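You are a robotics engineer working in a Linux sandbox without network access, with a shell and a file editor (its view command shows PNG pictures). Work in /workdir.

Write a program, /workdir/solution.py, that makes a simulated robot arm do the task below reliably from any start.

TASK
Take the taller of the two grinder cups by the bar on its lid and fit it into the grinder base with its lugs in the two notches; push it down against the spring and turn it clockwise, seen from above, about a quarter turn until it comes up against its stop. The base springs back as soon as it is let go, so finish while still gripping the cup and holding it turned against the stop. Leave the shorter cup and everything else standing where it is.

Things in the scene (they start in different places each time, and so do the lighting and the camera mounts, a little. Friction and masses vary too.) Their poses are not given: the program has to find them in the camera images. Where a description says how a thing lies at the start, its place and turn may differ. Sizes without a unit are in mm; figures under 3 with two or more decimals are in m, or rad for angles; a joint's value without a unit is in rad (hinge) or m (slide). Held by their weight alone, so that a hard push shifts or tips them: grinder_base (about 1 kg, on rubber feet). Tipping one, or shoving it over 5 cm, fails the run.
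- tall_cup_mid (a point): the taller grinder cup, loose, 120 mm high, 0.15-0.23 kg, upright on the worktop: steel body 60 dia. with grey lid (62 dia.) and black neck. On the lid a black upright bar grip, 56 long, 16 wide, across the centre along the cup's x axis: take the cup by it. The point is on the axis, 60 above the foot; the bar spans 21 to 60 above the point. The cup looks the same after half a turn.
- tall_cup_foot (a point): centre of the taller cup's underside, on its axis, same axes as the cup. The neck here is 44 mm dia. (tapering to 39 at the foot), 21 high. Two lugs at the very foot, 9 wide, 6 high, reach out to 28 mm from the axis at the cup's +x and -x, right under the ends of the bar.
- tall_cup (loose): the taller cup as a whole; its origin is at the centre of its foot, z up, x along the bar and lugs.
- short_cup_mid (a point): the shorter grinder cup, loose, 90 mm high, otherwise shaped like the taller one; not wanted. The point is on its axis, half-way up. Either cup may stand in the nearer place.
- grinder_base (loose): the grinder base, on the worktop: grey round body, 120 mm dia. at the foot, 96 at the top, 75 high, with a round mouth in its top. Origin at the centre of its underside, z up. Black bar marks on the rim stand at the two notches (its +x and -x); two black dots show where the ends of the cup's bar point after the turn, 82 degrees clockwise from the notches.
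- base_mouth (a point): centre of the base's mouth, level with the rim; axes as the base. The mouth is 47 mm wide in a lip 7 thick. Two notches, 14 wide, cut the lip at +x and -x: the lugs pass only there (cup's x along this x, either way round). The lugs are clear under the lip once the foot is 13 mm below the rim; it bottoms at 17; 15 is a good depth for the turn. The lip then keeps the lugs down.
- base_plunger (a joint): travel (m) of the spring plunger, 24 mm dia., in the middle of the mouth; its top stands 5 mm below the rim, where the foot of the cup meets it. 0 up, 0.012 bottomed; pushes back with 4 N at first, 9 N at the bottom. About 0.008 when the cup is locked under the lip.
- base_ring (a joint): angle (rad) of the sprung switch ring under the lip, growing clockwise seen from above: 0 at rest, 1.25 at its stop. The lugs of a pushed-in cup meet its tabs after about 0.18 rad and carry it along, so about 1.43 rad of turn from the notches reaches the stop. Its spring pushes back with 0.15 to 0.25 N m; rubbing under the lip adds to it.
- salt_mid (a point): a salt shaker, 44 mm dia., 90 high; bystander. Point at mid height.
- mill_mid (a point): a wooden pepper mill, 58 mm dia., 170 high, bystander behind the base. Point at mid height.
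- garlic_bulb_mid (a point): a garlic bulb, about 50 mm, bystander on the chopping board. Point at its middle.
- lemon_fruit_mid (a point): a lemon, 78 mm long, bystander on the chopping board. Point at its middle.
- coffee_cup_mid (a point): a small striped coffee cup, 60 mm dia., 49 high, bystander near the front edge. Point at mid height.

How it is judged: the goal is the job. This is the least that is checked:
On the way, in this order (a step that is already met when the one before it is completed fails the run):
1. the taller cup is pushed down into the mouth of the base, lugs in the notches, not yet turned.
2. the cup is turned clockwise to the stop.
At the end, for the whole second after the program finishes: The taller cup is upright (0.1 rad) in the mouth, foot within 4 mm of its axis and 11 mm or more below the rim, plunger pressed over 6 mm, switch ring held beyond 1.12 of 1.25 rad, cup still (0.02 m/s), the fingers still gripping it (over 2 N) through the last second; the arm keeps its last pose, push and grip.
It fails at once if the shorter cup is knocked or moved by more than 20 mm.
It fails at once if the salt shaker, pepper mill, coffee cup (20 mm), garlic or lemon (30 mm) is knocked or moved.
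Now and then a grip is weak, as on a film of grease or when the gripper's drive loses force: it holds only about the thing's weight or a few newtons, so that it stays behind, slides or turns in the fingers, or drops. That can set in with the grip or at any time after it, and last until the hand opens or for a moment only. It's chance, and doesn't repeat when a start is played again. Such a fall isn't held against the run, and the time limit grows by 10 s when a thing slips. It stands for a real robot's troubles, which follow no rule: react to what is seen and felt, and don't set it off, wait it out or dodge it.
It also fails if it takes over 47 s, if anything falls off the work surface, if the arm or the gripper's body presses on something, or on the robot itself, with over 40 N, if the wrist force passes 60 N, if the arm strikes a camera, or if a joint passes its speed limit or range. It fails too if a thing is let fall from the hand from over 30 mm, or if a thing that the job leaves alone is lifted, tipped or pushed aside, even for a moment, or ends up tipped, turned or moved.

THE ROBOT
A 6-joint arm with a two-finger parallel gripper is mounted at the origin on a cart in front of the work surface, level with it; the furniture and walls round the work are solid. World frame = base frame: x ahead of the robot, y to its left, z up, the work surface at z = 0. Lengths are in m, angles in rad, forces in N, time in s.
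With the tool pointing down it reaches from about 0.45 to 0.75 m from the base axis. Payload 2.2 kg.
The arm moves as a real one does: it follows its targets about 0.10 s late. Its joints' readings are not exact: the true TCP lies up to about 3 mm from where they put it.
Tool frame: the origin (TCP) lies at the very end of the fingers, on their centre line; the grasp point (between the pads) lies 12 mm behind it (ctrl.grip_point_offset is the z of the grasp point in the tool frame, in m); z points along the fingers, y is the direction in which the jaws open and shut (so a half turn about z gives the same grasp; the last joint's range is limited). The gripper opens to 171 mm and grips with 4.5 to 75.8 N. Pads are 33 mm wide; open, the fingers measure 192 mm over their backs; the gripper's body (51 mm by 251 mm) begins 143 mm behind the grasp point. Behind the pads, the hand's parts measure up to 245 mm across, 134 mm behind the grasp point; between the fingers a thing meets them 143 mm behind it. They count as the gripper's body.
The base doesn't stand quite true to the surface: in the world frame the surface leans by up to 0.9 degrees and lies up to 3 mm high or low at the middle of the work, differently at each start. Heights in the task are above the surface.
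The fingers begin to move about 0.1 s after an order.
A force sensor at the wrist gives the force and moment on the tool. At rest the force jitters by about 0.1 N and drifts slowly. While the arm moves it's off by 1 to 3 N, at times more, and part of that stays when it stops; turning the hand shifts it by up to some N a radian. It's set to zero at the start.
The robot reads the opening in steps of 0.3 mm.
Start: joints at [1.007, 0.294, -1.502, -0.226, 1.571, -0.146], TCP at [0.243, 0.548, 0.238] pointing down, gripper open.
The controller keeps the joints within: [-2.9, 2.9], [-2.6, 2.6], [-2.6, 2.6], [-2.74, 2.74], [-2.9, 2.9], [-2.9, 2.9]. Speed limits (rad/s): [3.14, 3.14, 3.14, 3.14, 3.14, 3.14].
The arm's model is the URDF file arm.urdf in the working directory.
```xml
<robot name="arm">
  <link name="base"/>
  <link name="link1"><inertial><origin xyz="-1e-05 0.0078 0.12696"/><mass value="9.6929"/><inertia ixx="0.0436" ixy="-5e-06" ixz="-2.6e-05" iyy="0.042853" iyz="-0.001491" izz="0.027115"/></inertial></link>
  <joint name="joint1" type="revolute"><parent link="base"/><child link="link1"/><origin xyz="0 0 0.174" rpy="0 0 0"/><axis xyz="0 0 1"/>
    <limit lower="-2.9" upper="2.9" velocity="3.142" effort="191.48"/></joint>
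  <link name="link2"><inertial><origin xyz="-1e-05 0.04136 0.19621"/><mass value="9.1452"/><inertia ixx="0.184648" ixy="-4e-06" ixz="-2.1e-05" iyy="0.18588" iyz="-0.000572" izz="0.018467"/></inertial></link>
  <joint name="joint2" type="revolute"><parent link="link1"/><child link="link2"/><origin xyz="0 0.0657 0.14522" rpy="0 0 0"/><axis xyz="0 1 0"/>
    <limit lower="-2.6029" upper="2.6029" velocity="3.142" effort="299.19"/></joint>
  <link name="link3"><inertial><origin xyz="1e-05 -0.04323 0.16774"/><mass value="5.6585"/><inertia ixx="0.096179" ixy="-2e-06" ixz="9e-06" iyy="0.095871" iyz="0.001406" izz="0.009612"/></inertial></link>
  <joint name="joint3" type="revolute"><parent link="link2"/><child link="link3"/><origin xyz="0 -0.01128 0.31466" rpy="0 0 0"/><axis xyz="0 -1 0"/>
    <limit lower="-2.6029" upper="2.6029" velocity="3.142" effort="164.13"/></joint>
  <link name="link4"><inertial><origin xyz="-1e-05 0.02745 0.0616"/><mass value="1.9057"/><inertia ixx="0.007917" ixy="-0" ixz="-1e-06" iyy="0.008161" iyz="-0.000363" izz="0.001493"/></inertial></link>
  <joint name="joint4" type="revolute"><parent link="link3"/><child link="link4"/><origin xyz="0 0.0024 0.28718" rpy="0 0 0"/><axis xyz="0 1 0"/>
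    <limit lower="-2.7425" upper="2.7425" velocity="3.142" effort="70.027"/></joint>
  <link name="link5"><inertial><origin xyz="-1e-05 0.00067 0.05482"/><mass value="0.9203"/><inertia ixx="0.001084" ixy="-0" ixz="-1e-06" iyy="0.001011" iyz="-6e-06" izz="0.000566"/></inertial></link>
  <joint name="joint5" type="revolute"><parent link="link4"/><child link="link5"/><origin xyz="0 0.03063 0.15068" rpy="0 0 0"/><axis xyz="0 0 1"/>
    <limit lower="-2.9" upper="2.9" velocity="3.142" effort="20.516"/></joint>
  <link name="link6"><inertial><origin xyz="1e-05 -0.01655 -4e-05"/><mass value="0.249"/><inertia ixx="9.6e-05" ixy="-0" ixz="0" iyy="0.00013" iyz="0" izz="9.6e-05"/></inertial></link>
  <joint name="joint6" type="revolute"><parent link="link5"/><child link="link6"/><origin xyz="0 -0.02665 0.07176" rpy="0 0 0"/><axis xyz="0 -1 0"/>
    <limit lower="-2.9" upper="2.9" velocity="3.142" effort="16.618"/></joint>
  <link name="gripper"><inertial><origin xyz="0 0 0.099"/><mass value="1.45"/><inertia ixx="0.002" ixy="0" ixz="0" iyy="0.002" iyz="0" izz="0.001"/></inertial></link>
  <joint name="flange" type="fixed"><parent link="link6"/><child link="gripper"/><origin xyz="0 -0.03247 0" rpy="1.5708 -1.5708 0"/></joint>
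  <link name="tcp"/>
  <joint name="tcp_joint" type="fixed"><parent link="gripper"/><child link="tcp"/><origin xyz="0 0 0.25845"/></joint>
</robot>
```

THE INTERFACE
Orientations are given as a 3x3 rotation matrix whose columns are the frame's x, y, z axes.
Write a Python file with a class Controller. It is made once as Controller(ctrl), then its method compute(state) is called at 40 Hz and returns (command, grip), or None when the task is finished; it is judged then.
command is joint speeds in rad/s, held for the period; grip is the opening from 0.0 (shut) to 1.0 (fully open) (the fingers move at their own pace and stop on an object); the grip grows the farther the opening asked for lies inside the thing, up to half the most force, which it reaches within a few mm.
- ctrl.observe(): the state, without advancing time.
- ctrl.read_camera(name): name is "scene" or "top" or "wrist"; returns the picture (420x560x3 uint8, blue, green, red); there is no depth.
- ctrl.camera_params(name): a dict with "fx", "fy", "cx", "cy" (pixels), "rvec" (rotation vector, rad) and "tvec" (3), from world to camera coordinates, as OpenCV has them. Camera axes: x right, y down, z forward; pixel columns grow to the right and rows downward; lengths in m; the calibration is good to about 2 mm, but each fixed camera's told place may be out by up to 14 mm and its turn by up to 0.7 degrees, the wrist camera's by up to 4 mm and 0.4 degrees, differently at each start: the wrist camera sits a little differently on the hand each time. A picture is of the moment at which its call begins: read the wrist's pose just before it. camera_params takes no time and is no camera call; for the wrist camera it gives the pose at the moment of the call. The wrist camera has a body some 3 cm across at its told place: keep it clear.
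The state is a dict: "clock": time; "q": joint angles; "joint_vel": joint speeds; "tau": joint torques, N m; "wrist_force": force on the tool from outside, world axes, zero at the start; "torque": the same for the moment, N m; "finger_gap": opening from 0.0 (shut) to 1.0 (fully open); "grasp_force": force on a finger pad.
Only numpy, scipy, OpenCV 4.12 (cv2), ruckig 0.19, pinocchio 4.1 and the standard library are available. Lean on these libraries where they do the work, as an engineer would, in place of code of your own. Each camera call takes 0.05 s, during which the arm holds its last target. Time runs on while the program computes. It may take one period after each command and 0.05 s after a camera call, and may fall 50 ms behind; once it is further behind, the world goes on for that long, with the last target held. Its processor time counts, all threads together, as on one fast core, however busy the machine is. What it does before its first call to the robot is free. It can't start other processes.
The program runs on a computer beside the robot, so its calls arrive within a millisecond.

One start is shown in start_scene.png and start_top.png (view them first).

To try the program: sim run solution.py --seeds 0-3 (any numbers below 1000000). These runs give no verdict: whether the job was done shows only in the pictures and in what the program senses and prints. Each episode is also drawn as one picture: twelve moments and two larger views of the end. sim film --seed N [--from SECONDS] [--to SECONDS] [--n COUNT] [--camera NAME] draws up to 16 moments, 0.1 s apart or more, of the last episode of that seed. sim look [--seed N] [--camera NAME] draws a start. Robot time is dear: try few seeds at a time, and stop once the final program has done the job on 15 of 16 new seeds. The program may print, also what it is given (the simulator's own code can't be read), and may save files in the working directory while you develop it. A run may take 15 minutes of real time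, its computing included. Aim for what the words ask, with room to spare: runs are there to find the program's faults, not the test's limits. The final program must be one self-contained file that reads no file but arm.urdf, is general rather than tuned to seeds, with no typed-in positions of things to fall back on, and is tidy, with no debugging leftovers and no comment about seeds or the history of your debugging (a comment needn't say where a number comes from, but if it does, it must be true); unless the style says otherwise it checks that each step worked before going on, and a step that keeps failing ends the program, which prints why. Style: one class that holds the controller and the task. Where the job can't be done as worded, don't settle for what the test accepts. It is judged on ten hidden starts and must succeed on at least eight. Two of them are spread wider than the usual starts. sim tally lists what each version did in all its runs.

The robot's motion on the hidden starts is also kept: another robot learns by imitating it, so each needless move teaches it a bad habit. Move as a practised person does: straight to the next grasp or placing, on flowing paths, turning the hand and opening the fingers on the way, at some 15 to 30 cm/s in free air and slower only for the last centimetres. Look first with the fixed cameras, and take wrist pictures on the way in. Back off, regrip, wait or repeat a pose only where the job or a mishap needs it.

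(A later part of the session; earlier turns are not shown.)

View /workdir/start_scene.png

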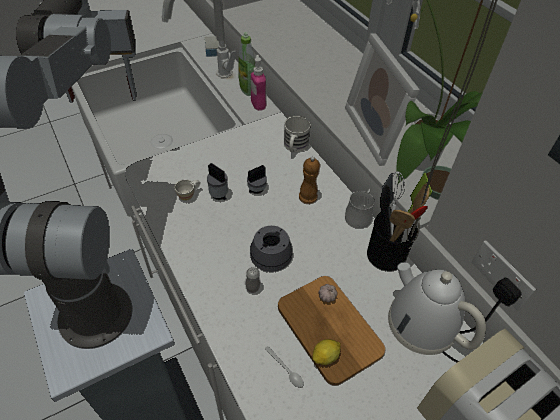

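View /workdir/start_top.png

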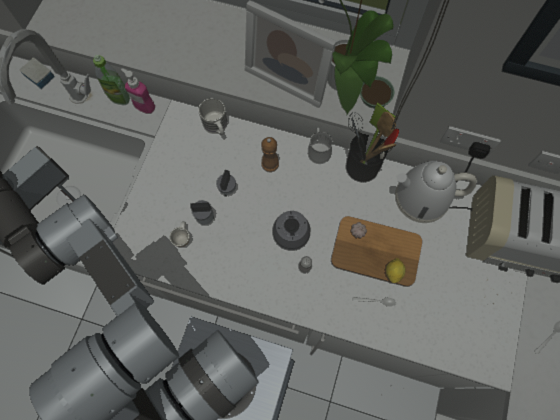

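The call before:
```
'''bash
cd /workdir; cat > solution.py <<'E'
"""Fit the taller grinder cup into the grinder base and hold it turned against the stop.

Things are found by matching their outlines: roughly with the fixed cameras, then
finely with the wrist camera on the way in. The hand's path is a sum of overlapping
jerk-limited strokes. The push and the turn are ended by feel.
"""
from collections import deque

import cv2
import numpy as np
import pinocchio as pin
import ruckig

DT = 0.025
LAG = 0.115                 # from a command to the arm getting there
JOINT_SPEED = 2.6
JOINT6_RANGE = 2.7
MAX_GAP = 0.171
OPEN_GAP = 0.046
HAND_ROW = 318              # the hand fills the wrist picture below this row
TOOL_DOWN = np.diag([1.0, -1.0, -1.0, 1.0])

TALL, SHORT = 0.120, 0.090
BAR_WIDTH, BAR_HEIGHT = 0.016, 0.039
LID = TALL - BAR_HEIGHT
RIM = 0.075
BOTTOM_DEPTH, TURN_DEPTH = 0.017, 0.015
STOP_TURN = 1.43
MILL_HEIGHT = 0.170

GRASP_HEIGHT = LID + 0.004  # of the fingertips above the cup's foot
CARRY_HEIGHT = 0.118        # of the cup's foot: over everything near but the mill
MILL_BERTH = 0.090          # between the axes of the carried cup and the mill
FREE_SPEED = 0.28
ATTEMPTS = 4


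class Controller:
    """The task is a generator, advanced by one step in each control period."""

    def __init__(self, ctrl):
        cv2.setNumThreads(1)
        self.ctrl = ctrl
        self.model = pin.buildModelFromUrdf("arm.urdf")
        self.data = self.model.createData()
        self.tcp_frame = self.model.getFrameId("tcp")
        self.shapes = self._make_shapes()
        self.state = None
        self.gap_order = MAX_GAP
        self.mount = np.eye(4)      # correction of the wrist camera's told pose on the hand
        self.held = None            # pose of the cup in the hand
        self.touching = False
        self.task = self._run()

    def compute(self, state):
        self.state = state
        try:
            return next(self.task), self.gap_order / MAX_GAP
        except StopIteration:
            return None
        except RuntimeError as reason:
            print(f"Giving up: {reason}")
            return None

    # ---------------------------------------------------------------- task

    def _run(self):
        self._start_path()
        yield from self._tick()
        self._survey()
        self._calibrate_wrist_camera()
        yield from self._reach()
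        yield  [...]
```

View /workdir/m.png

```text
seed 0: ran (15.28 s, 0.21 s of it while the program computed)
  peaks (forces smoothed over 0.04 s; joint_speed as a share of its limit): {'wrist_N': 21.61, 'joint_speed': 0.38}
    0.00 -> 
    0.33 pads sc 0.56 from [-1.  0.  0.] [ 0. -0.  0.] to [-0.5 -0.3  0. ] [0.2 0.  0. ]
    0.03 -> _reach
    2.08 tall sc 0.67 from [604.  356.7   0. ] [ 0.  -0.   7.4] to [604.2 356.4   1.2] [ 0.1 -0.1  3.5]
    2.58 tall sc 0.78 from [603.2 356.4   1.2] [ 0.  -0.   3.5] to [603.8 357.    1.7] [0.2 0.  4.2]
    3.38 -> _grasp
    3.83 -> _carry
    5.91 tall sc 0.78 from [ -1.3   0.  -85.8] [ 0. -0.  0.] to [ -0.8  -0.8 -86.1] [-0.  -0.1  0. ]
    5.91 base sc 0.59 from [536.  -45.5   0. ] [  0.   0. -30.] to [536.4 -44.8  -0.4] [ -0.1  -0.2 -33.5]
    6.53 tall sc 0.59 from [ -0.8  -0.8 -86.1] [-0.  -0.1  0. ] to [ -1.   -0.6 -86.7] [-0.1 -0.1 -0. ]
    6.53 base sc 0.66 from [536.4 -42.8  -0.4] [  0.    0.  -33.5] to [536.5 -43.8   1.8] [ -0.    0.2 -33.2]
    6.76 -> _push_in
    9.51 tall sc 0.66 from [ -1.   -0.6 -86.7] [-0.1 -0.1 -0. ] to [ -1.1  -0.6 -87.4] [-0.1 -0.2 -0. ]
    10.08 -> _turn
    13.88 -> 
seed 0 drawn, picture: /workdir/pics/film_29_0.png
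1 run
2.81 _reach [603.8 356.9 129.4] 0.073 [ 2.7  0.7 14.0] 0.065 F [ 1.5 -1.3  1.5] M -0.06 -0.05 -0.022 g 45.9 0.0
2.88 _reach [603.8 357.0 120.4] 0.073 [ 3.5  1.9 19.0] 0.070 F [ 1.7 -1.3  2.6] M -0.02 -0.07 -0.011 g 45.9 0.0
2.96 _reach [603.8 357.0 111.4] 0.073 [ 1.3  1.5 16.6] 0.073 F [ 0.9 -0.9  0.7] M -0.04 -0.01 -0.009 g 45.9 0.0
3.03 _reach [603.8 357.0 102.5] 0.073 [-0.8  0.5 13.2] 0.073 F [ 1.4 -1.5 -0.3] M -0.06 -0.00 -0.018 g 45.9 0.0
3.11 _reach [603.8 357.0  94.0] 0.073 [-0.8  0.5 12.3] 0.073 F [ 1.7 -0.6 -0.5] M -0.05 -0.03 -0.015 g 45.9 0.0
3.18 _reach [603.8 357.0  88.3] 0.073 [-0.5  0.7  9.6] 0.073 F [ 1.2 -1.3 -0.2] M -0.04 -0.05 -0.013 g 45.9 0.0
3.26 _reach [603.8 357.0  86.7] 0.073 [-1.0  0.4  3.2] 0.073 F [ 1.7 -0.9 -0.9] M -0.04 -0.05 -0.016 g 45.9 0.0
3.33 _reach [603.8 357.0  86.7] 0.073 [0.2 1.1 1.3] 0.074 F [ 1.7 -0.9  1.8] M 0.01 -0.10 -0.021 g 45.9 0.0
3.41 _grasp [603.8 357.0  86.7] 0.073 [0.4 1.1 0.8] 0.074 F [ 1.2 -0.8  0.7] M -0.01 -0.02 -0.013 g 45.9 0.2
3.48 _grasp [603.8 357.0  86.7] 0.073 [0.3 1.3 0.7] 0.074 F [1.2 0.3 3.4] M 0.29 -0.10 -0.014 g 45.9 2.0
3.56 _grasp [603.8 357.0  86.7] 0.073 [0.1 1.5 0.8] 0.074 F [0.9 0.8 3.2] M 0.45 0.01 -0.007 g 41.0 1.7
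3.63 _grasp [603.8 357.0  86.7] 0.073 [0.1 1.3 0.8] 0.074 F [0.6 0.2 3.1] M 0.31 0.02 -0.011 g 32.3 1.7
3.71 _grasp [603.8 357.0  86.7] 0.073 [ 0.9 -0.7  0.7] 0.073 F [ 0.8 -2.8  6.0] M -0.52 0.06 -0.014 g 23.0 3.8
3.78 _grasp [603.8 357.0  86.7] 0.073 [ 1.2 -1.0  0.8] 0.072 F [ 0.6 -1.2  6.3] M -0.22 0.01 -0.022 g 15.9 39.0
3.86 _carry [603.8 357.0  86.8] 0.073 [ 1.0 -0.9  0.6] 0.072 F [ 1.9 -2.2  5.2] M -0.39 -0.34 -0.033 g 15.9 39.1
3.93 _carry [603.8 357.0  89.0] 0.073 [ 1.0 -0.9 -1.5] 0.072 F [ 2.3 -2.4  5.2] M -0.37 -0.46 -0.028 g 15.9 39.3
4.01 _carry [603.8 357.0  95.8] 0.073 [ 0.2 -0.6 -8.4] 0.072 F [ 3.0 -0.9  4.9] M -0.03 -0.67 -0.028 g 15.9 39.6
4.08 _carry [603.8 357.0 108.2] 0.073 [ -3.2  -1.0 -20.5] 0.073 F [ 1.7 -1.1 -2.6] M 0.02 -0.10 -0.014 g 15.9 38.3
4.16 _carry [603.8 357.0 125.9] 0.073 [ -6.5  -2.3 -33.4] 0.073 F [ 0.4 -2.4 -6.5] M -0.08 0.07 -0.014 g 15.9 38.3
4.23 _carry [603.8 357.0 146.4] 0.073 [ -5.5  -1.9 -38.2] 0.073 F [ 1.0 -2.0 -3.6] M -0.05 -0.06 -0.015 g 15.9 38.4
4.31 _carry [603.8 357.0 166.8] 0.073 [ -3.5  -0.9 -36.6] 0.073 F [ 1.3 -0.9 -2.8] M -0.04 -0.07 -0.017 g 15.9 38.4
4.38 _carry [603.8 356.9 184.2] 0.073 [ -1.7  -0.1 -30.4] 0.073 F [-0.1 -0.3 -1.6] M -0.05 -0.05 -0.016 g 15.9 38.4
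4.46 _carry [603.6 355.6 196.2] 0.071 [ -0.3   1.8 -20.9] 0.073 F [ 2.0 -0.5 -0.8] M -0.03 -0.05 -0.013 g 15.9 38.4
4.53 _carry [602.8 350.3 202.7] 0.063 [  1.2   7.4 -10.6] 0.073 F [2.0 0.1 0.1] M 0.00 -0.09 -0.015 g 15.9 38.5
4.61 _carry [601.1 339.4 204.6] 0.047 [ 2.1 16.4 -2.9] 0.070 F [1.3 1.2 0.5] M 0.20 -0.03 -0.006 g 15.9 38.4
4.68 _carry [598.6 323.2 204.7] 0.022 [ 3.0 24.9  0.1] 0.058 F [1.5 0.2 0.2] M 0.25 -0.12 -0.013 g 15.9 38.4
4.76 _carry [595.6 303.3 204.7] -0.008 [ 3.0 30.2 -1.1] 0.038 F [ 1.5 -0.0 -1.6] M 0.15 -0.10 -0.021 g 15.9 38.4
4.83 _carry [592.4 282.6 204.7] -0.039 [ 2.6 32.1 -2.6] 0.010 F [ 1.3 -0.3 -3.2] M 0.05 -0.03 -0.017 g 15.9 38.4
4.91 _carry [589.3 261.8 204.7] -0.070 [ 3.1 31.9 -1.8] -0.021 F [ 2.1 -1.5 -1.8] M -0.06 -0.05 -0.019 g 15.9 38.4
4.98 _carry [586.1 241.1 204.7] -0.101 [ 3.7 31.7 -0.5] -0.053 F [ 2.3 -1.6 -0.9] M -0.06 -0.06 -0.016 g 15.9 38.4
5.06 _carry [582.9 220.3 204.7] -0.132 [ 4.0 31.8  0.2] -0.084 F [ 1.4 -2.1 -2.3] M -0.05 -0.05 -0.017 g 15.9 38.4
5.13 _carry [579.7 199.6 204.7] -0.163 [ 4.0 31.7  0.3] -0.115 F [ 0.0 -1.7 -3.2] M -0.06 -0.05 -0.012 g 15.9 38.4
5.21 _carry [576.6 178.8 204.7] -0.195 [ 4.1 31.7  0.3] -0.147 F [ 1.5 -2.4 -2.4] M -0.05 -0.03 -0.013 g 15.9 38.4
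5.28 _carry [573.4 158.1 204.7] -0.226 [ 4.2 31.8  0.4] -0.179 F [ 1.8 -2.0 -2.3] M -0.07 -0.04 -0.017 g 15.9 38.4
5.36 _carry [570.2 137.3 204.7] -0.257 [ 4.3 31.8  0.6] -0.210 F [ 1.3 -1.3 -1.5] M -0.06 -0.05 -0.018 g 15.9 38.4
5.43 _carry [567.0 116.6 204.7] -0.288 [ 4.4 31.9  0.7] -0.241 F [ 1.3 -1.7 -2.0] M -0.08 -0.04 -0.020 g 15.9 38.4
5.51 _carry [563.9  95.8 204.7] -0.319 [ 4.4 31.9  0.7] -0.272 F [ 0.8 -2.4 -1.5] M -0.07 -0.03 -0.020 g 15.9 38.4
5.58 _carry [560.7  75.1 204.7] -0.351 [ 4.5 31.9  0.8] -0.303 F [ 0.7 -1.7 -1.3] M -0.07 -0.03 -0.018 g 15.9 38.4
5.66 _carry [557.5  54.3 204.7] -0.382 [ 4.6 32.0  0.8] -0.334 F [ 1.7 -1.4 -1.5] M -0.08 -0.04 -0.021 g 15.9 38.4
5.73 _carry [554.4  33.6 204.7] -0.413 [ 4.6 31.9  0.8] -0.365 F [ 2.0 -2.3 -0.8] M -0.07 -0.03 -0.021 g 15.9 38.4
5.81 _carry [550.1   6.0 204.7] -0.454 [ 5.7 38.8  0.9] -0.397 F [ 1.8 -2.0 -1.4] M -0.06 -0.02 -0.021 g 15.9 38.4
5.93 _carry [546.4 -18.3 204.6] -0.491 [ 3.9 25.8  1.0] -0.451 F [ 1.7 -9.3 -1.0] M -1.15 0.08 -0.039 g 15.9 38.5
6.01 _carry [544.2 -31.0 202.8] -0.513 [ 3.6 24.0  2.8] -0.475 F [ 1.0  1.8 -1.4] M 0.38 0.04 -0.017 g 15.9 38.4
6.08 _carry [542.1 -38.7 197.5] -0.535 [ 3.3 12.2  7.8] -0.505 F [ 0.6 -5.3 -1.6] M -0.60 0.07 -0.025 g 15.9 38.5
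6.16 _carry [540.2 -42.0 189.7] -0.554 [ 3.9  5.3 13.2] -0.526 F [ 0.8 -3.3 -0.2] M -0.24 -0.03 -0.018 g 15.9 38.4
6.23 _carry [538.7 -43.3 181.9] -0.570 [ 3.8  1.0 14.8] -0.546 F [ 0.8 -3.9 -0.4] M -0.26 -0.06 -0.020 g 15.9 38.4
6.31 _carry [537.7 -44.0 176.6] -0.580 [ 2.1  0.5 10.7] -0.562 F [ 0.4 -2.9 -2.1] M -0.10 -0.02 -0.018 g 15.9 38.4
6.38 _carry [537.4 -44.3 174.8] -0.584 [-0.2  0.4  3.9] -0.575 F [ 0.6 -2.6 -3.1] M -0.10 0.03 -0.033 g 15.9 38.4
6.46 _carry [537.3 -44.3 174.7] -0.584 [-1.1  0.2 -0.4] -0.581 F [ 0.6 -2.1 -3.6] M -0.08 0.03 -0.031 g 15.9 38.4
6.58 _carry [537.4 -44.2 174.6] -0.583 [ 0.8 -0.3  0.5] -0.584 F [ 1.2 -2.3 -1.1] M -0.10 -0.07 -0.023 g 15.9 38.4
6.66 _carry [537.8 -44.1 173.4] -0.581 [ 0.4 -0.4  1.6] -0.584 F [ 1.3 -2.0 -2.0] M -0.08 -0.01 -0.021 g 15.9 38.4
6.73 _carry [537.9 -44.0 170.0] -0.579 [ 0.7 -0.5  4.8] -0.583 F [ 0.8 -1.9 -1.6] M -0.06 0.02 -0.023 g 15.9 38.4
6.81 _push_in [537.9 -44.0 167.3] -0.579 [ 2.0 -0.9  6.5] -0.582 F [ 1.5 -2.6 -0.6] M -0.11 -0.09 -0.019 g 15.9 38.4
6.88 _push_in [537.9 -44.0 166.2] -0.579 [ 1.2 -0.6  3.3] -0.581 F [ 1.9 -2.0 -1.1] M -0.07 -0.07 -0.020 g 15.9 38.4
6.96 _push_in [537.9 -44.0 165.3] -0.579 [-0.7 -0.1 -0.1] -0.581 F [ 0.4 -2.3 -3.1] M -0.08 0.04 -0.025 g 15.9 38.4
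7.03 _push_in [537.9 -44.0 164.4] -0.579 [-0.2 -0.1  0.2] -0.580 F [ 1.2 -2.5 -2.3] M -0.08 -0.02 -0.021 g 15.9 38.4
7.11 _push_in [537.9 -44.0 163.5] -0.579 [ 0.8 -0.4  1.4] -0.580 F [ 1.1 -1.9 -1.3] M -0.09 -0.06 -0.027 g 15.9 38.4
7.18 _push_in [537.9 -44.0 162.6] -0.579 [ 0.8 -0.4  1.6] -0.580 F [ 1.1 -1.8 -1.4] M -0.07 -0.04 -0.024 g 15.9 38.4
7.26 _push_in [537.9 -44.0 161.7] -0.579 [ 0.4 -0.3  1.2] -0.580 F [ 1.2 -1.9 -2.2] M -0.08 -0.02 -0.018 g 15.9 38.4
7.33 _push_in [537.9 -44.0 160.8] -0.579 [ 0.3 -0.2  1.0] -0.580 F [ 1.3 -2.4 -2.1] M -0.09 -0.03 -0.019 g 15.9 38.4
7.41 _push_in [537.9 -44.0 159.9] -0.579 [ 0.4 -0.2  1.1] -0.580 F [ 1.2 -2.2 -1.8] M -0.09 -0.03 -0.028 g 15.9 38.4
7.48 _push_in [537.9 -44.0 159.0] -0.579 [ 0.4 -0.2  1.1] -0.580 F [ 1.5 -2.2 -2.0] M -0.09 -0.04 -0.020 g 15.9 38.4
7.56 _push_in [537.9 -44.0 158.1] -0.579 [ 0.4 -0.2  1.0] -0.580 F [ 1.5 -1.9 -1.8] M -0.08 -0.04 -0.026 g 15.9 38.4
7.63 _push_in [537.9 -44.0 157.2] -0.579 [ 0.4 -0.2  1.0] -0.580 F [ 1.4 -2.0 -2.0] M -0.08 -0.04 -0.019 g 15.9 38.4
7.71 _push_in [537.9 -44.0 156.3] -0.579 [ 0.4 -0.3  1.0] -0.580 F [ 1.3 -1.8 -2.0] M -0.08 -0.04 -0.024 g 15.9 38.4
7.78 _push_in [537.9 -44.0 155.4] -0.579 [ 0.4 -0.2  1.0] -0.580 F [ 1.5 -1.7 -2.1] M -0.07 -0.03 -0.021 g 15.9 38.4
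7.86 _push_in [537.9 -44.0 154.5] -0.579 [ 0.4 -0.2  1.0] -0.580 F [ 1.6 -2.1 -1.6] M -0.09 -0.04 -0.026 g 15.9 38.4
7.93 _push_in [537.9 -44.0 153.6] -0.579 [ 0.4 -0.2  1.1] -0.580 F [ 0.4 -1.6  1.1] M 0.01 0.26 -0.022 g 15.9 38.9
8.01 _push_in [537.9 -44.0 152.7] -0.579 [ 0.9 -0.3  1.8] -0.580 F [-1.3 -1.7  2.9] M 0.14 0.84 -0.019 g 15.9 39.5
8.08 _push_in [537.9 -44.0 151.8] -0.579 [ 0.8 -0.3  1.7] -0.580 F [-0.9 -1.4  3.4] M 0.17 0.78 -0.028 g 15.9 39.5
8.16 _push_in [537.9 -44.0 150.9] -0.579 [ 0.8 -0.3  1.6] -0.580 F [-1.1 -1.6  3.6] M 0.15 0.74 -0.028 g 15.9 39.6
8.23 _push_in [537.9 -44.0 150.0] -0.579 [ 0.8 -0.2  1.6] -0.580 F [-1.2 -1.6  4.4] M 0.17 0.79 -0.031 g 15.9 39.7
8.31 _push_in [537.9 -44.0 149.1] -0.579 [ 0.8 -0.2  1.5] -0.580 F [-1.3 -1.7  4.7] M 0.19 0.79 -0.015 g 15.9 39.7
8.38 _push_in [537.9 -44.0 148.3] -0.579 [ 0.8 -0.2  1.5] -0.580 F [-1.5 -1.6  5.3] M 0.20 0.84 -0.028 g 15.9 39.8
8.46 _push_in [537.9 -44.0 147.4] -0.579 [ 0.7 -0.2  1.5] -0.580 F [-1.4 -1.5  5.4] M 0.20 0.81 -0.025 g 15.9 39.8
8.53 _push_in [537.9 -44.0 146.5] -0.579 [ 0.8 -0.2  1.5] -0.580 F [-1.4 -1.2  5.6] M 0.23 0.89 -0.015 g 15.9 39.9
8.61 _push_in [537.9 -44.0 145.6] -0.579 [ 0.8 -0.2  1.5] -0.580 F [-1.8 -1.6  5.8] M 0.26 1.00 -0.020 g 15.9 40.0
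8.68 _push_in [537.9 -44.0 144.7] -0.579 [ 0.8 -0.2  1.5] -0.580 F [-2.1 -1.4  6.3] M 0.28 1.09 -0.024 g 15.9 40.1
8.76 _push_in [537.9 -44.0 143.8] -0.579 [ 0.8 -0.2  1.6] -0.580 F [-1.9 -1.0  6.7] M 0.31 1.18 -0.019 g 15.9 40.2
8.83 _push_in [537.9 -44.0 142.9] -0.579 [ 0.8 -0.2  1.6] -0.580 F [-2.6 -1.0  7.0] M 0.34 1.28 -0.015 g 15.9 40.3
8.91 _push_in [537.9 -44.0 142.0] -0.579 [ 0.8 -0.2  1.6] -0.580 F [-2.8 -1.2  7.6] M 0.36 1.36 -0.015 g 15.9 40.4
8.98 _push_in [537.9 -44.0 141.1] -0.579 [ 0.8 -0.2  1.6] -0.580 F [-3.3 -1.2  8.3] M 0.38 1.47 -0.016 g 15.9 40.5
9.06 _push_in [537.9 -44.0 141.1] -0.579 [ 1.2 -0.3  1.6] -0.580 F [-11.4   0.5  20.5] M 1.03 4.35 -0.019 g 15.9 44.4
9.13 _push_in [537.9 -44.0 141.1] -0.579 [ 1.5 -0.3  1.5] -0.580 F [-9.2  0.1 18.8] M 0.94 3.68 -0.010 g 15.9 43.9
9.21 _push_in [537.9 -44.0 141.1] -0.579 [ 1.5 -0.3  1.6] -0.579 F [-9.4  0.1 18.6] M 0.88 3.70 -0.022 g 15.9 43.8
9.28 _push_in [537.9 -44.0 141.1] -0.579 [ 1.5 -0.3  1.5] -0.579 F [-9.4  0.2 18.8] M 0.90 3.73 -0.010 g 15.9 43.8
9.36 _push_in [537.9 -44.0 141.1] -0.579 [ 1.5 -0.4  1.6] -0.580 F [-9.4  0.3 18.8] M 0.93 3.75 -0.022 g 15.9 43.9
9.43 _push_in [537.9 -44.0 141.1] -0.579 [ 1.5 -0.3  1.5] -0.579 F [-9.3  0.2 18.8] M 0.91 3.74 -0.023 g 15.9 43.9
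9.56 _push_in [537.9 -44.0 141.6] -0.579 [ 1.5 -0.3  1.1] -0.580 F [-9.3  0.3 18.8] M 0.92 3.75 -0.019 g 15.9 43.9
9.63 _push_in [537.9 -44.0 143.5] -0.579 [ 1.5 -0.3 -0.8] -0.579 F [-9.4  0.2 18.7] M 0.90 3.74 -0.021 g 15.9 43.9
9.71 _push_in [537.9 -44.0 144.6] -0.579 [ 1.2 -0.3 -1.9] -0.580 F [-2.0 -1.5  9.1] M 0.30 1.06 -0.020 g 15.9 40.5
9.78 _push_in [537.9 -44.0 144.6] -0.579 [ 1.1 -0.3 -0.9] -0.580 F [-0.2 -1.9  6.2] M 0.19 0.44 -0.024 g 15.9 39.7
9.86 _push_in [537.9 -44.0 144.6] -0.579 [ 1.1 -0.3 -0.3] -0.580 F [ 0.2 -1.9  5.9] M 0.12 0.29 -0.026 g 15.9 39.7
9.93 _push_in [537.9 -44.0 144.6] -0.579 [ 1.1 -0.3 -0.3] -0.580 F [ 0.5 -1.9  5.9] M 0.06 0.20 -0.034 g 15.9 39.7
10.01 _push_in [537.9 -44.0 144.6] -0.579 [ 1.1 -0.3 -0.3] -0.580 F [ 0.4 -2.0  6.1] M 0.14 0.24 -0.029 g 15.9 39.7
10.08 _turn [537.9 -44.0 144.6] -0.580 [ 1.1 -0.3 -0.3] -0.580 F [ 0.4 -1.8  6.0] M 0.12 0.24 -0.020 g 15.9 39.7
10.16 _turn [537.9 -44.0 144.6] -0.585 [ 1.1 -0.3 -0.3] -0.580 F [ 0.5 -1.8  6.0] M 0.10 0.23 -0.021 g 15.9 39.7
10.23 _turn [537.9 -44.0 144.6] -0.611 [ 1.1 -0.2 -0.3] -0.582 F [ 0.2 -1.8  6.2] M 0.14 0.28 -0.006 g 15.9 39.7
10.31 _turn [537.9 -44.0 144.6] -0.663 [ 1.1 -0.2 -0.3] -0.598 F [ 0.2 -2.0  6.2] M 0.15 0.33 0.007 g 15.9 39.7
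10.38 _turn [537.9 -44.0 144.6] -0.741 [ 1.1 -0.2 -0.3] -0.637 F [-0.0 -1.5  5.8] M 0.21 0.34 0.013 g 15.9 39.7
10.46 _turn [537.9 -44.0 144.6] -0.830 [ 1.1 -0.3 -0.3] -0.702 F [ 0.7 -1.7  5.4] M 0.12 0.19 -0.003 g 15.9 39.7
10.53 _turn [537.9 -44.0 144.6] -0.920 [ 1.2 -0.2 -0.2] -0.782 F [ 0.6 -2.2  6.7] M 0.13 0.23 0.159 g 15.9 39.8
10.61 _turn [537.9 -44.0 144.6] -1.009 [ 1.2 -0.1 -0.2] -0.869 F [ 0.4 -2.3  6.6] M 0.27 0.29 0.182 g 15.9 39.9
10.68 _turn [537.9 -44.0 144.6] -1.099 [ 1.2 -0.1 -0.2] -0.959 F [ 0.7 -2.0  7.0] M 0.27 0.22 0.173 g 15.9 39.9
10.76 _turn [537.9 -44.0 144.6] -1.189 [ 1.2 -0.1 -0.2] -1.049 F [-0.1 -2.6  6.5] M 0.23 0.08 0.172 g 15.9 39.8
10.83 _turn [537.9 -44.0 144.6] -1.279 [ 1.2 -0.0 -0.2] -1.138 F [ 0.5 -2.4  5.4] M 0.28 -0.02 0.196 g 15.9 39.8
10.91 _turn [537.9 -44.0 144.6] -1.369 [ 1.3  0.1 -0.2] -1.228 F [ 1.3 -2.3  5.5] M 0.34 -0.05 0.208 g 15.9 39.8
10.98 _turn [537.9 -44.0 144.6] -1.459 [ 1.3  0.1 -0.2] -1.318 F [ 0.9 -2.3  5.4] M 0.32 -0.13 0.200 g 15.9 39.8
11.06 _turn [537.9 -44.0 144.6] -1.549 [ 1.3  0.1 -0.2] -1.408 F [ 1.4 -2.1  5.1] M 0.27 -0.29 0.191 g 15.9 39.6
11.13 _turn [537.9 -44.0 144.6] -1.639 [ 1.4  0.1 -0.1] -1.498 F [ 1.1 -2.7  4.6] M 0.24 -0.46 0.206 g 15.9 39.4
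11.21 _turn [537.9 -44.0 144.6] -1.729 [ 1.5  0.2 -0.1] -1.588 F [ 1.2 -1.7  3.8] M 0.26 -0.57 0.228 g 15.9 39.3
11.28 _turn [537.9 -44.0 144.6] -1.810 [ 1.5  0.2 -0.1] -1.677 F [ 1.3 -2.4  4.1] M 0.24 -0.66 0.226 g 15.9 39.5
11.36 _turn [537.9 -44.0 144.6] -1.869 [ 1.5  0.1 -0.1] -1.763 F [ 1.6 -3.0  3.8] M 0.18 -0.77 0.214 g 15.9 39.4
11.43 _turn [537.9 -44.0 144.6] -1.900 [1.6 0.1 0.0] -1.832 F [ 2.0 -3.0  2.9] M 0.16 -0.80 0.225 g 15.9 39.4
11.51 _turn [537.9 -44.0 144.6] -1.910 [ 1.5  0.0 -0.1] -1.877 F [ 0.4 -2.7  4.4] M 0.15 -0.31 0.220 g 15.9 39.7
11.58 _turn [537.9 -44.0 144.6] -1.917 [ 1.5 -0.0 -0.0] -1.899 F [ 0.6 -2.6  4.6] M 0.13 -0.39 0.230 g 15.9 39.6
11.66 _turn [537.9 -44.0 144.6] -1.926 [ 1.4  0.0 -0.1] -1.911 F [ 1.5 -3.0  4.8] M 0.08 -0.71 0.241 g 15.9 39.5
11.73 _turn [537.9 -44.0 144.6] -1.935 [ 1.3  0.0 -0.0] -1.921 F [ 2.2 -3.3  4.5] M 0.03 -0.85 0.216 g 15.9 39.4
11.81 _turn [537.9 -44.0 144.6] -1.944 [ 1.1 -0.0 -0.0] -1.930 F [ 1.8 -3.1  4.5] M 0.04 -0.86 0.218 g 15.9 39.5
11.88 _turn [537.9 -44.0 144.6] -1.953 [ 0.9 -0.1 -0.0] -1.939 F [ 1.6 -3.2  4.5] M 0.06 -0.80 0.223 g 15.9 39.5
11.96 _turn [537.9 -44.0 144.6] -1.962 [ 0.8 -0.1 -0.1] -1.948 F [ 1.8 -2.9  4.9] M 0.07 -0.71 0.235 g 15.9 39.5
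12.03 _turn [537.9 -44.0 144.6] -1.971 [ 0.7 -0.1 -0.0] -1.957 F [ 1.1 -3.3  4.9] M 0.07 -0.61 0.238 g 15.9 39.6
12.11 _turn [537.9 -44.0 144.6] -1.980 [ 0.7 -0.1 -0.1] -1.966 F [ 1.2 -3.0  5.3] M 0.07 -0.62 0.249 g 15.9 39.6
12.18 _turn [537.9 -44.0 144.6] -1.989 [ 0.8 -0.1 -0.0] -1.975 F [ 1.1 -2.9  5.2] M 0.07 -0.60 0.243 g 15.9 39.6
12.26 _turn [537.9 -44.0 144.6] -1.998 [ 0.7 -0.1 -0.1] -1.984 F [ 0.8 -2.5  5.3] M 0.08 -0.58 0.246 g 15.9 39.6
12.33 _turn [537.9 -44.0 144.6] -2.007 [ 0.7 -0.1 -0.1] -1.993 F [ 0.8 -2.6  5.6] M 0.08 -0.58 0.242 g 15.9 39.6
12.41 _turn [537.9 -44.0 144.6] -2.016 [ 0.7 -0.1 -0.1] -2.002 F [ 0.5 -2.7  5.3] M 0.08 -0.56 0.243 g 15.9 39.6
12.48 _turn [537.9 -44.0 144.6] -2.025 [ 0.7 -0.1 -0.1] -2.011 F [ 0.9 -2.7  5.5] M 0.07 -0.58 0.246 g 15.9 39.6
12.56 _turn [537.9 -44.0 144.6] -2.034 [ 0.7 -0.1 -0.1] -2.020 F [ 0.9 -2.6  5.4] M 0.07 -0.56 0.248 g 15.9 39.6
12.63 _turn [537.9 -44.0 144.6] -2.043 [ 0.7 -0.1 -0.1] -2.029 F [ 0.7 -2.7  5.5] M 0.07 -0.56 0.252 g 15.9 39.6
12.71 _turn [537.9 -44.0 144.6] -2.052 [ 0.7 -0.2 -0.1] -2.038 F [ 0.8 -2.9  5.5] M 0.07 -0.55 0.246 g 15.9 39.6
12.78 _turn [537.9 -44.0 144.6] -2.061 [ 0.7 -0.1 -0.1] -2.047 F [ 0.8 -2.6  5.5] M 0.08 -0.56 0.256 g 15.9 39.6
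12.86 _turn [537.9 -44.0 144.6] -2.070 [ 0.7 -0.1 -0.1] -2.056 F [ 0.8 -2.9  5.4] M 0.06 -0.56 0.250 g 15.9 39.6
12.93 _turn [537.9 -44.0 144.6] -2.079 [ 0.7 -0.1 -0.1] -2.065 F [ 0.8 -3.1  5.5] M 0.06 -0.56 0.247 g 15.9 39.6
13.01 _turn [537.9 -44.0 144.6] -2.088 [ 0.7 -0.1 -0.1] -2.073 F [ 1.0 -3.2  5.6] M 0.06 -0.56 0.251 g 15.9 39.6
13.08 _turn [537.9 -44.0 144.6] -2.097 [ 0.7 -0.2 -0.1] -2.082 F [ 1.1 -2.9  5.7] M 0.06 -0.56 0.245 g 15.9 39.6
13.16 _turn [537.9 -44.0 144.6] -2.105 [ 0.7 -0.2 -0.1] -2.091 F [ 0.9 -2.9  5.5] M 0.06 -0.56 0.251 g 15.9 39.6
13.23 _turn [537.9 -44.0 144.6] -2.109 [ 0.7 -0.2 -0.1] -2.100 F [ 0.3 -2.9  5.7] M 0.06 -0.41 0.261 g 15.9 39.8
13.31 _turn [537.9 -44.0 144.6] -2.109 [ 0.6 -0.2 -0.1] -2.106 F [-0.0 -3.1  5.9] M 0.07 -0.33 0.263 g 15.9 39.8
13.38 _turn [537.9 -44.0 144.6] -2.109 [ 0.6 -0.2 -0.1] -2.108 F [-0.2 -3.0  6.1] M 0.07 -0.31 0.269 g 15.9 39.9
13.46 _turn [537.9 -44.0 144.6] -2.109 [ 0.6 -0.2 -0.1] -2.109 F [-0.4 -2.9  6.2] M 0.07 -0.30 0.268 g 15.9 39.9
13.53 _turn [537.9 -44.0 144.6] -2.109 [ 0.6 -0.2 -0.1] -2.109 F [-0.4 -2.9  6.1] M 0.08 -0.29 0.268 g 15.9 39.9
13.61 _turn [537.9 -44.0 144.6] -2.109 [ 0.6 -0.2 -0.1] -2.109 F [-0.4 -2.9  6.2] M 0.08 -0.29 0.266 g 15.9 39.9
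13.68 _turn [537.9 -44.0 144.6] -2.109 [ 0.6 -0.2 -0.1] -2.109 F [-0.3 -2.9  6.2] M 0.08 -0.29 0.270 g 15.9 39.9
13.76 _turn [537.9 -44.0 144.6] -2.109 [ 0.6 -0.2 -0.1] -2.109 F [-0.4 -3.0  6.2] M 0.07 -0.30 0.270 g 15.9 39.9
13.83 _turn [537.9 -44.0 144.6] -2.109 [ 0.6 -0.2 -0.1] -2.109 F [-0.5 -3.0  6.2] M 0.08 -0.30 0.264 g 15.9 39.9
```

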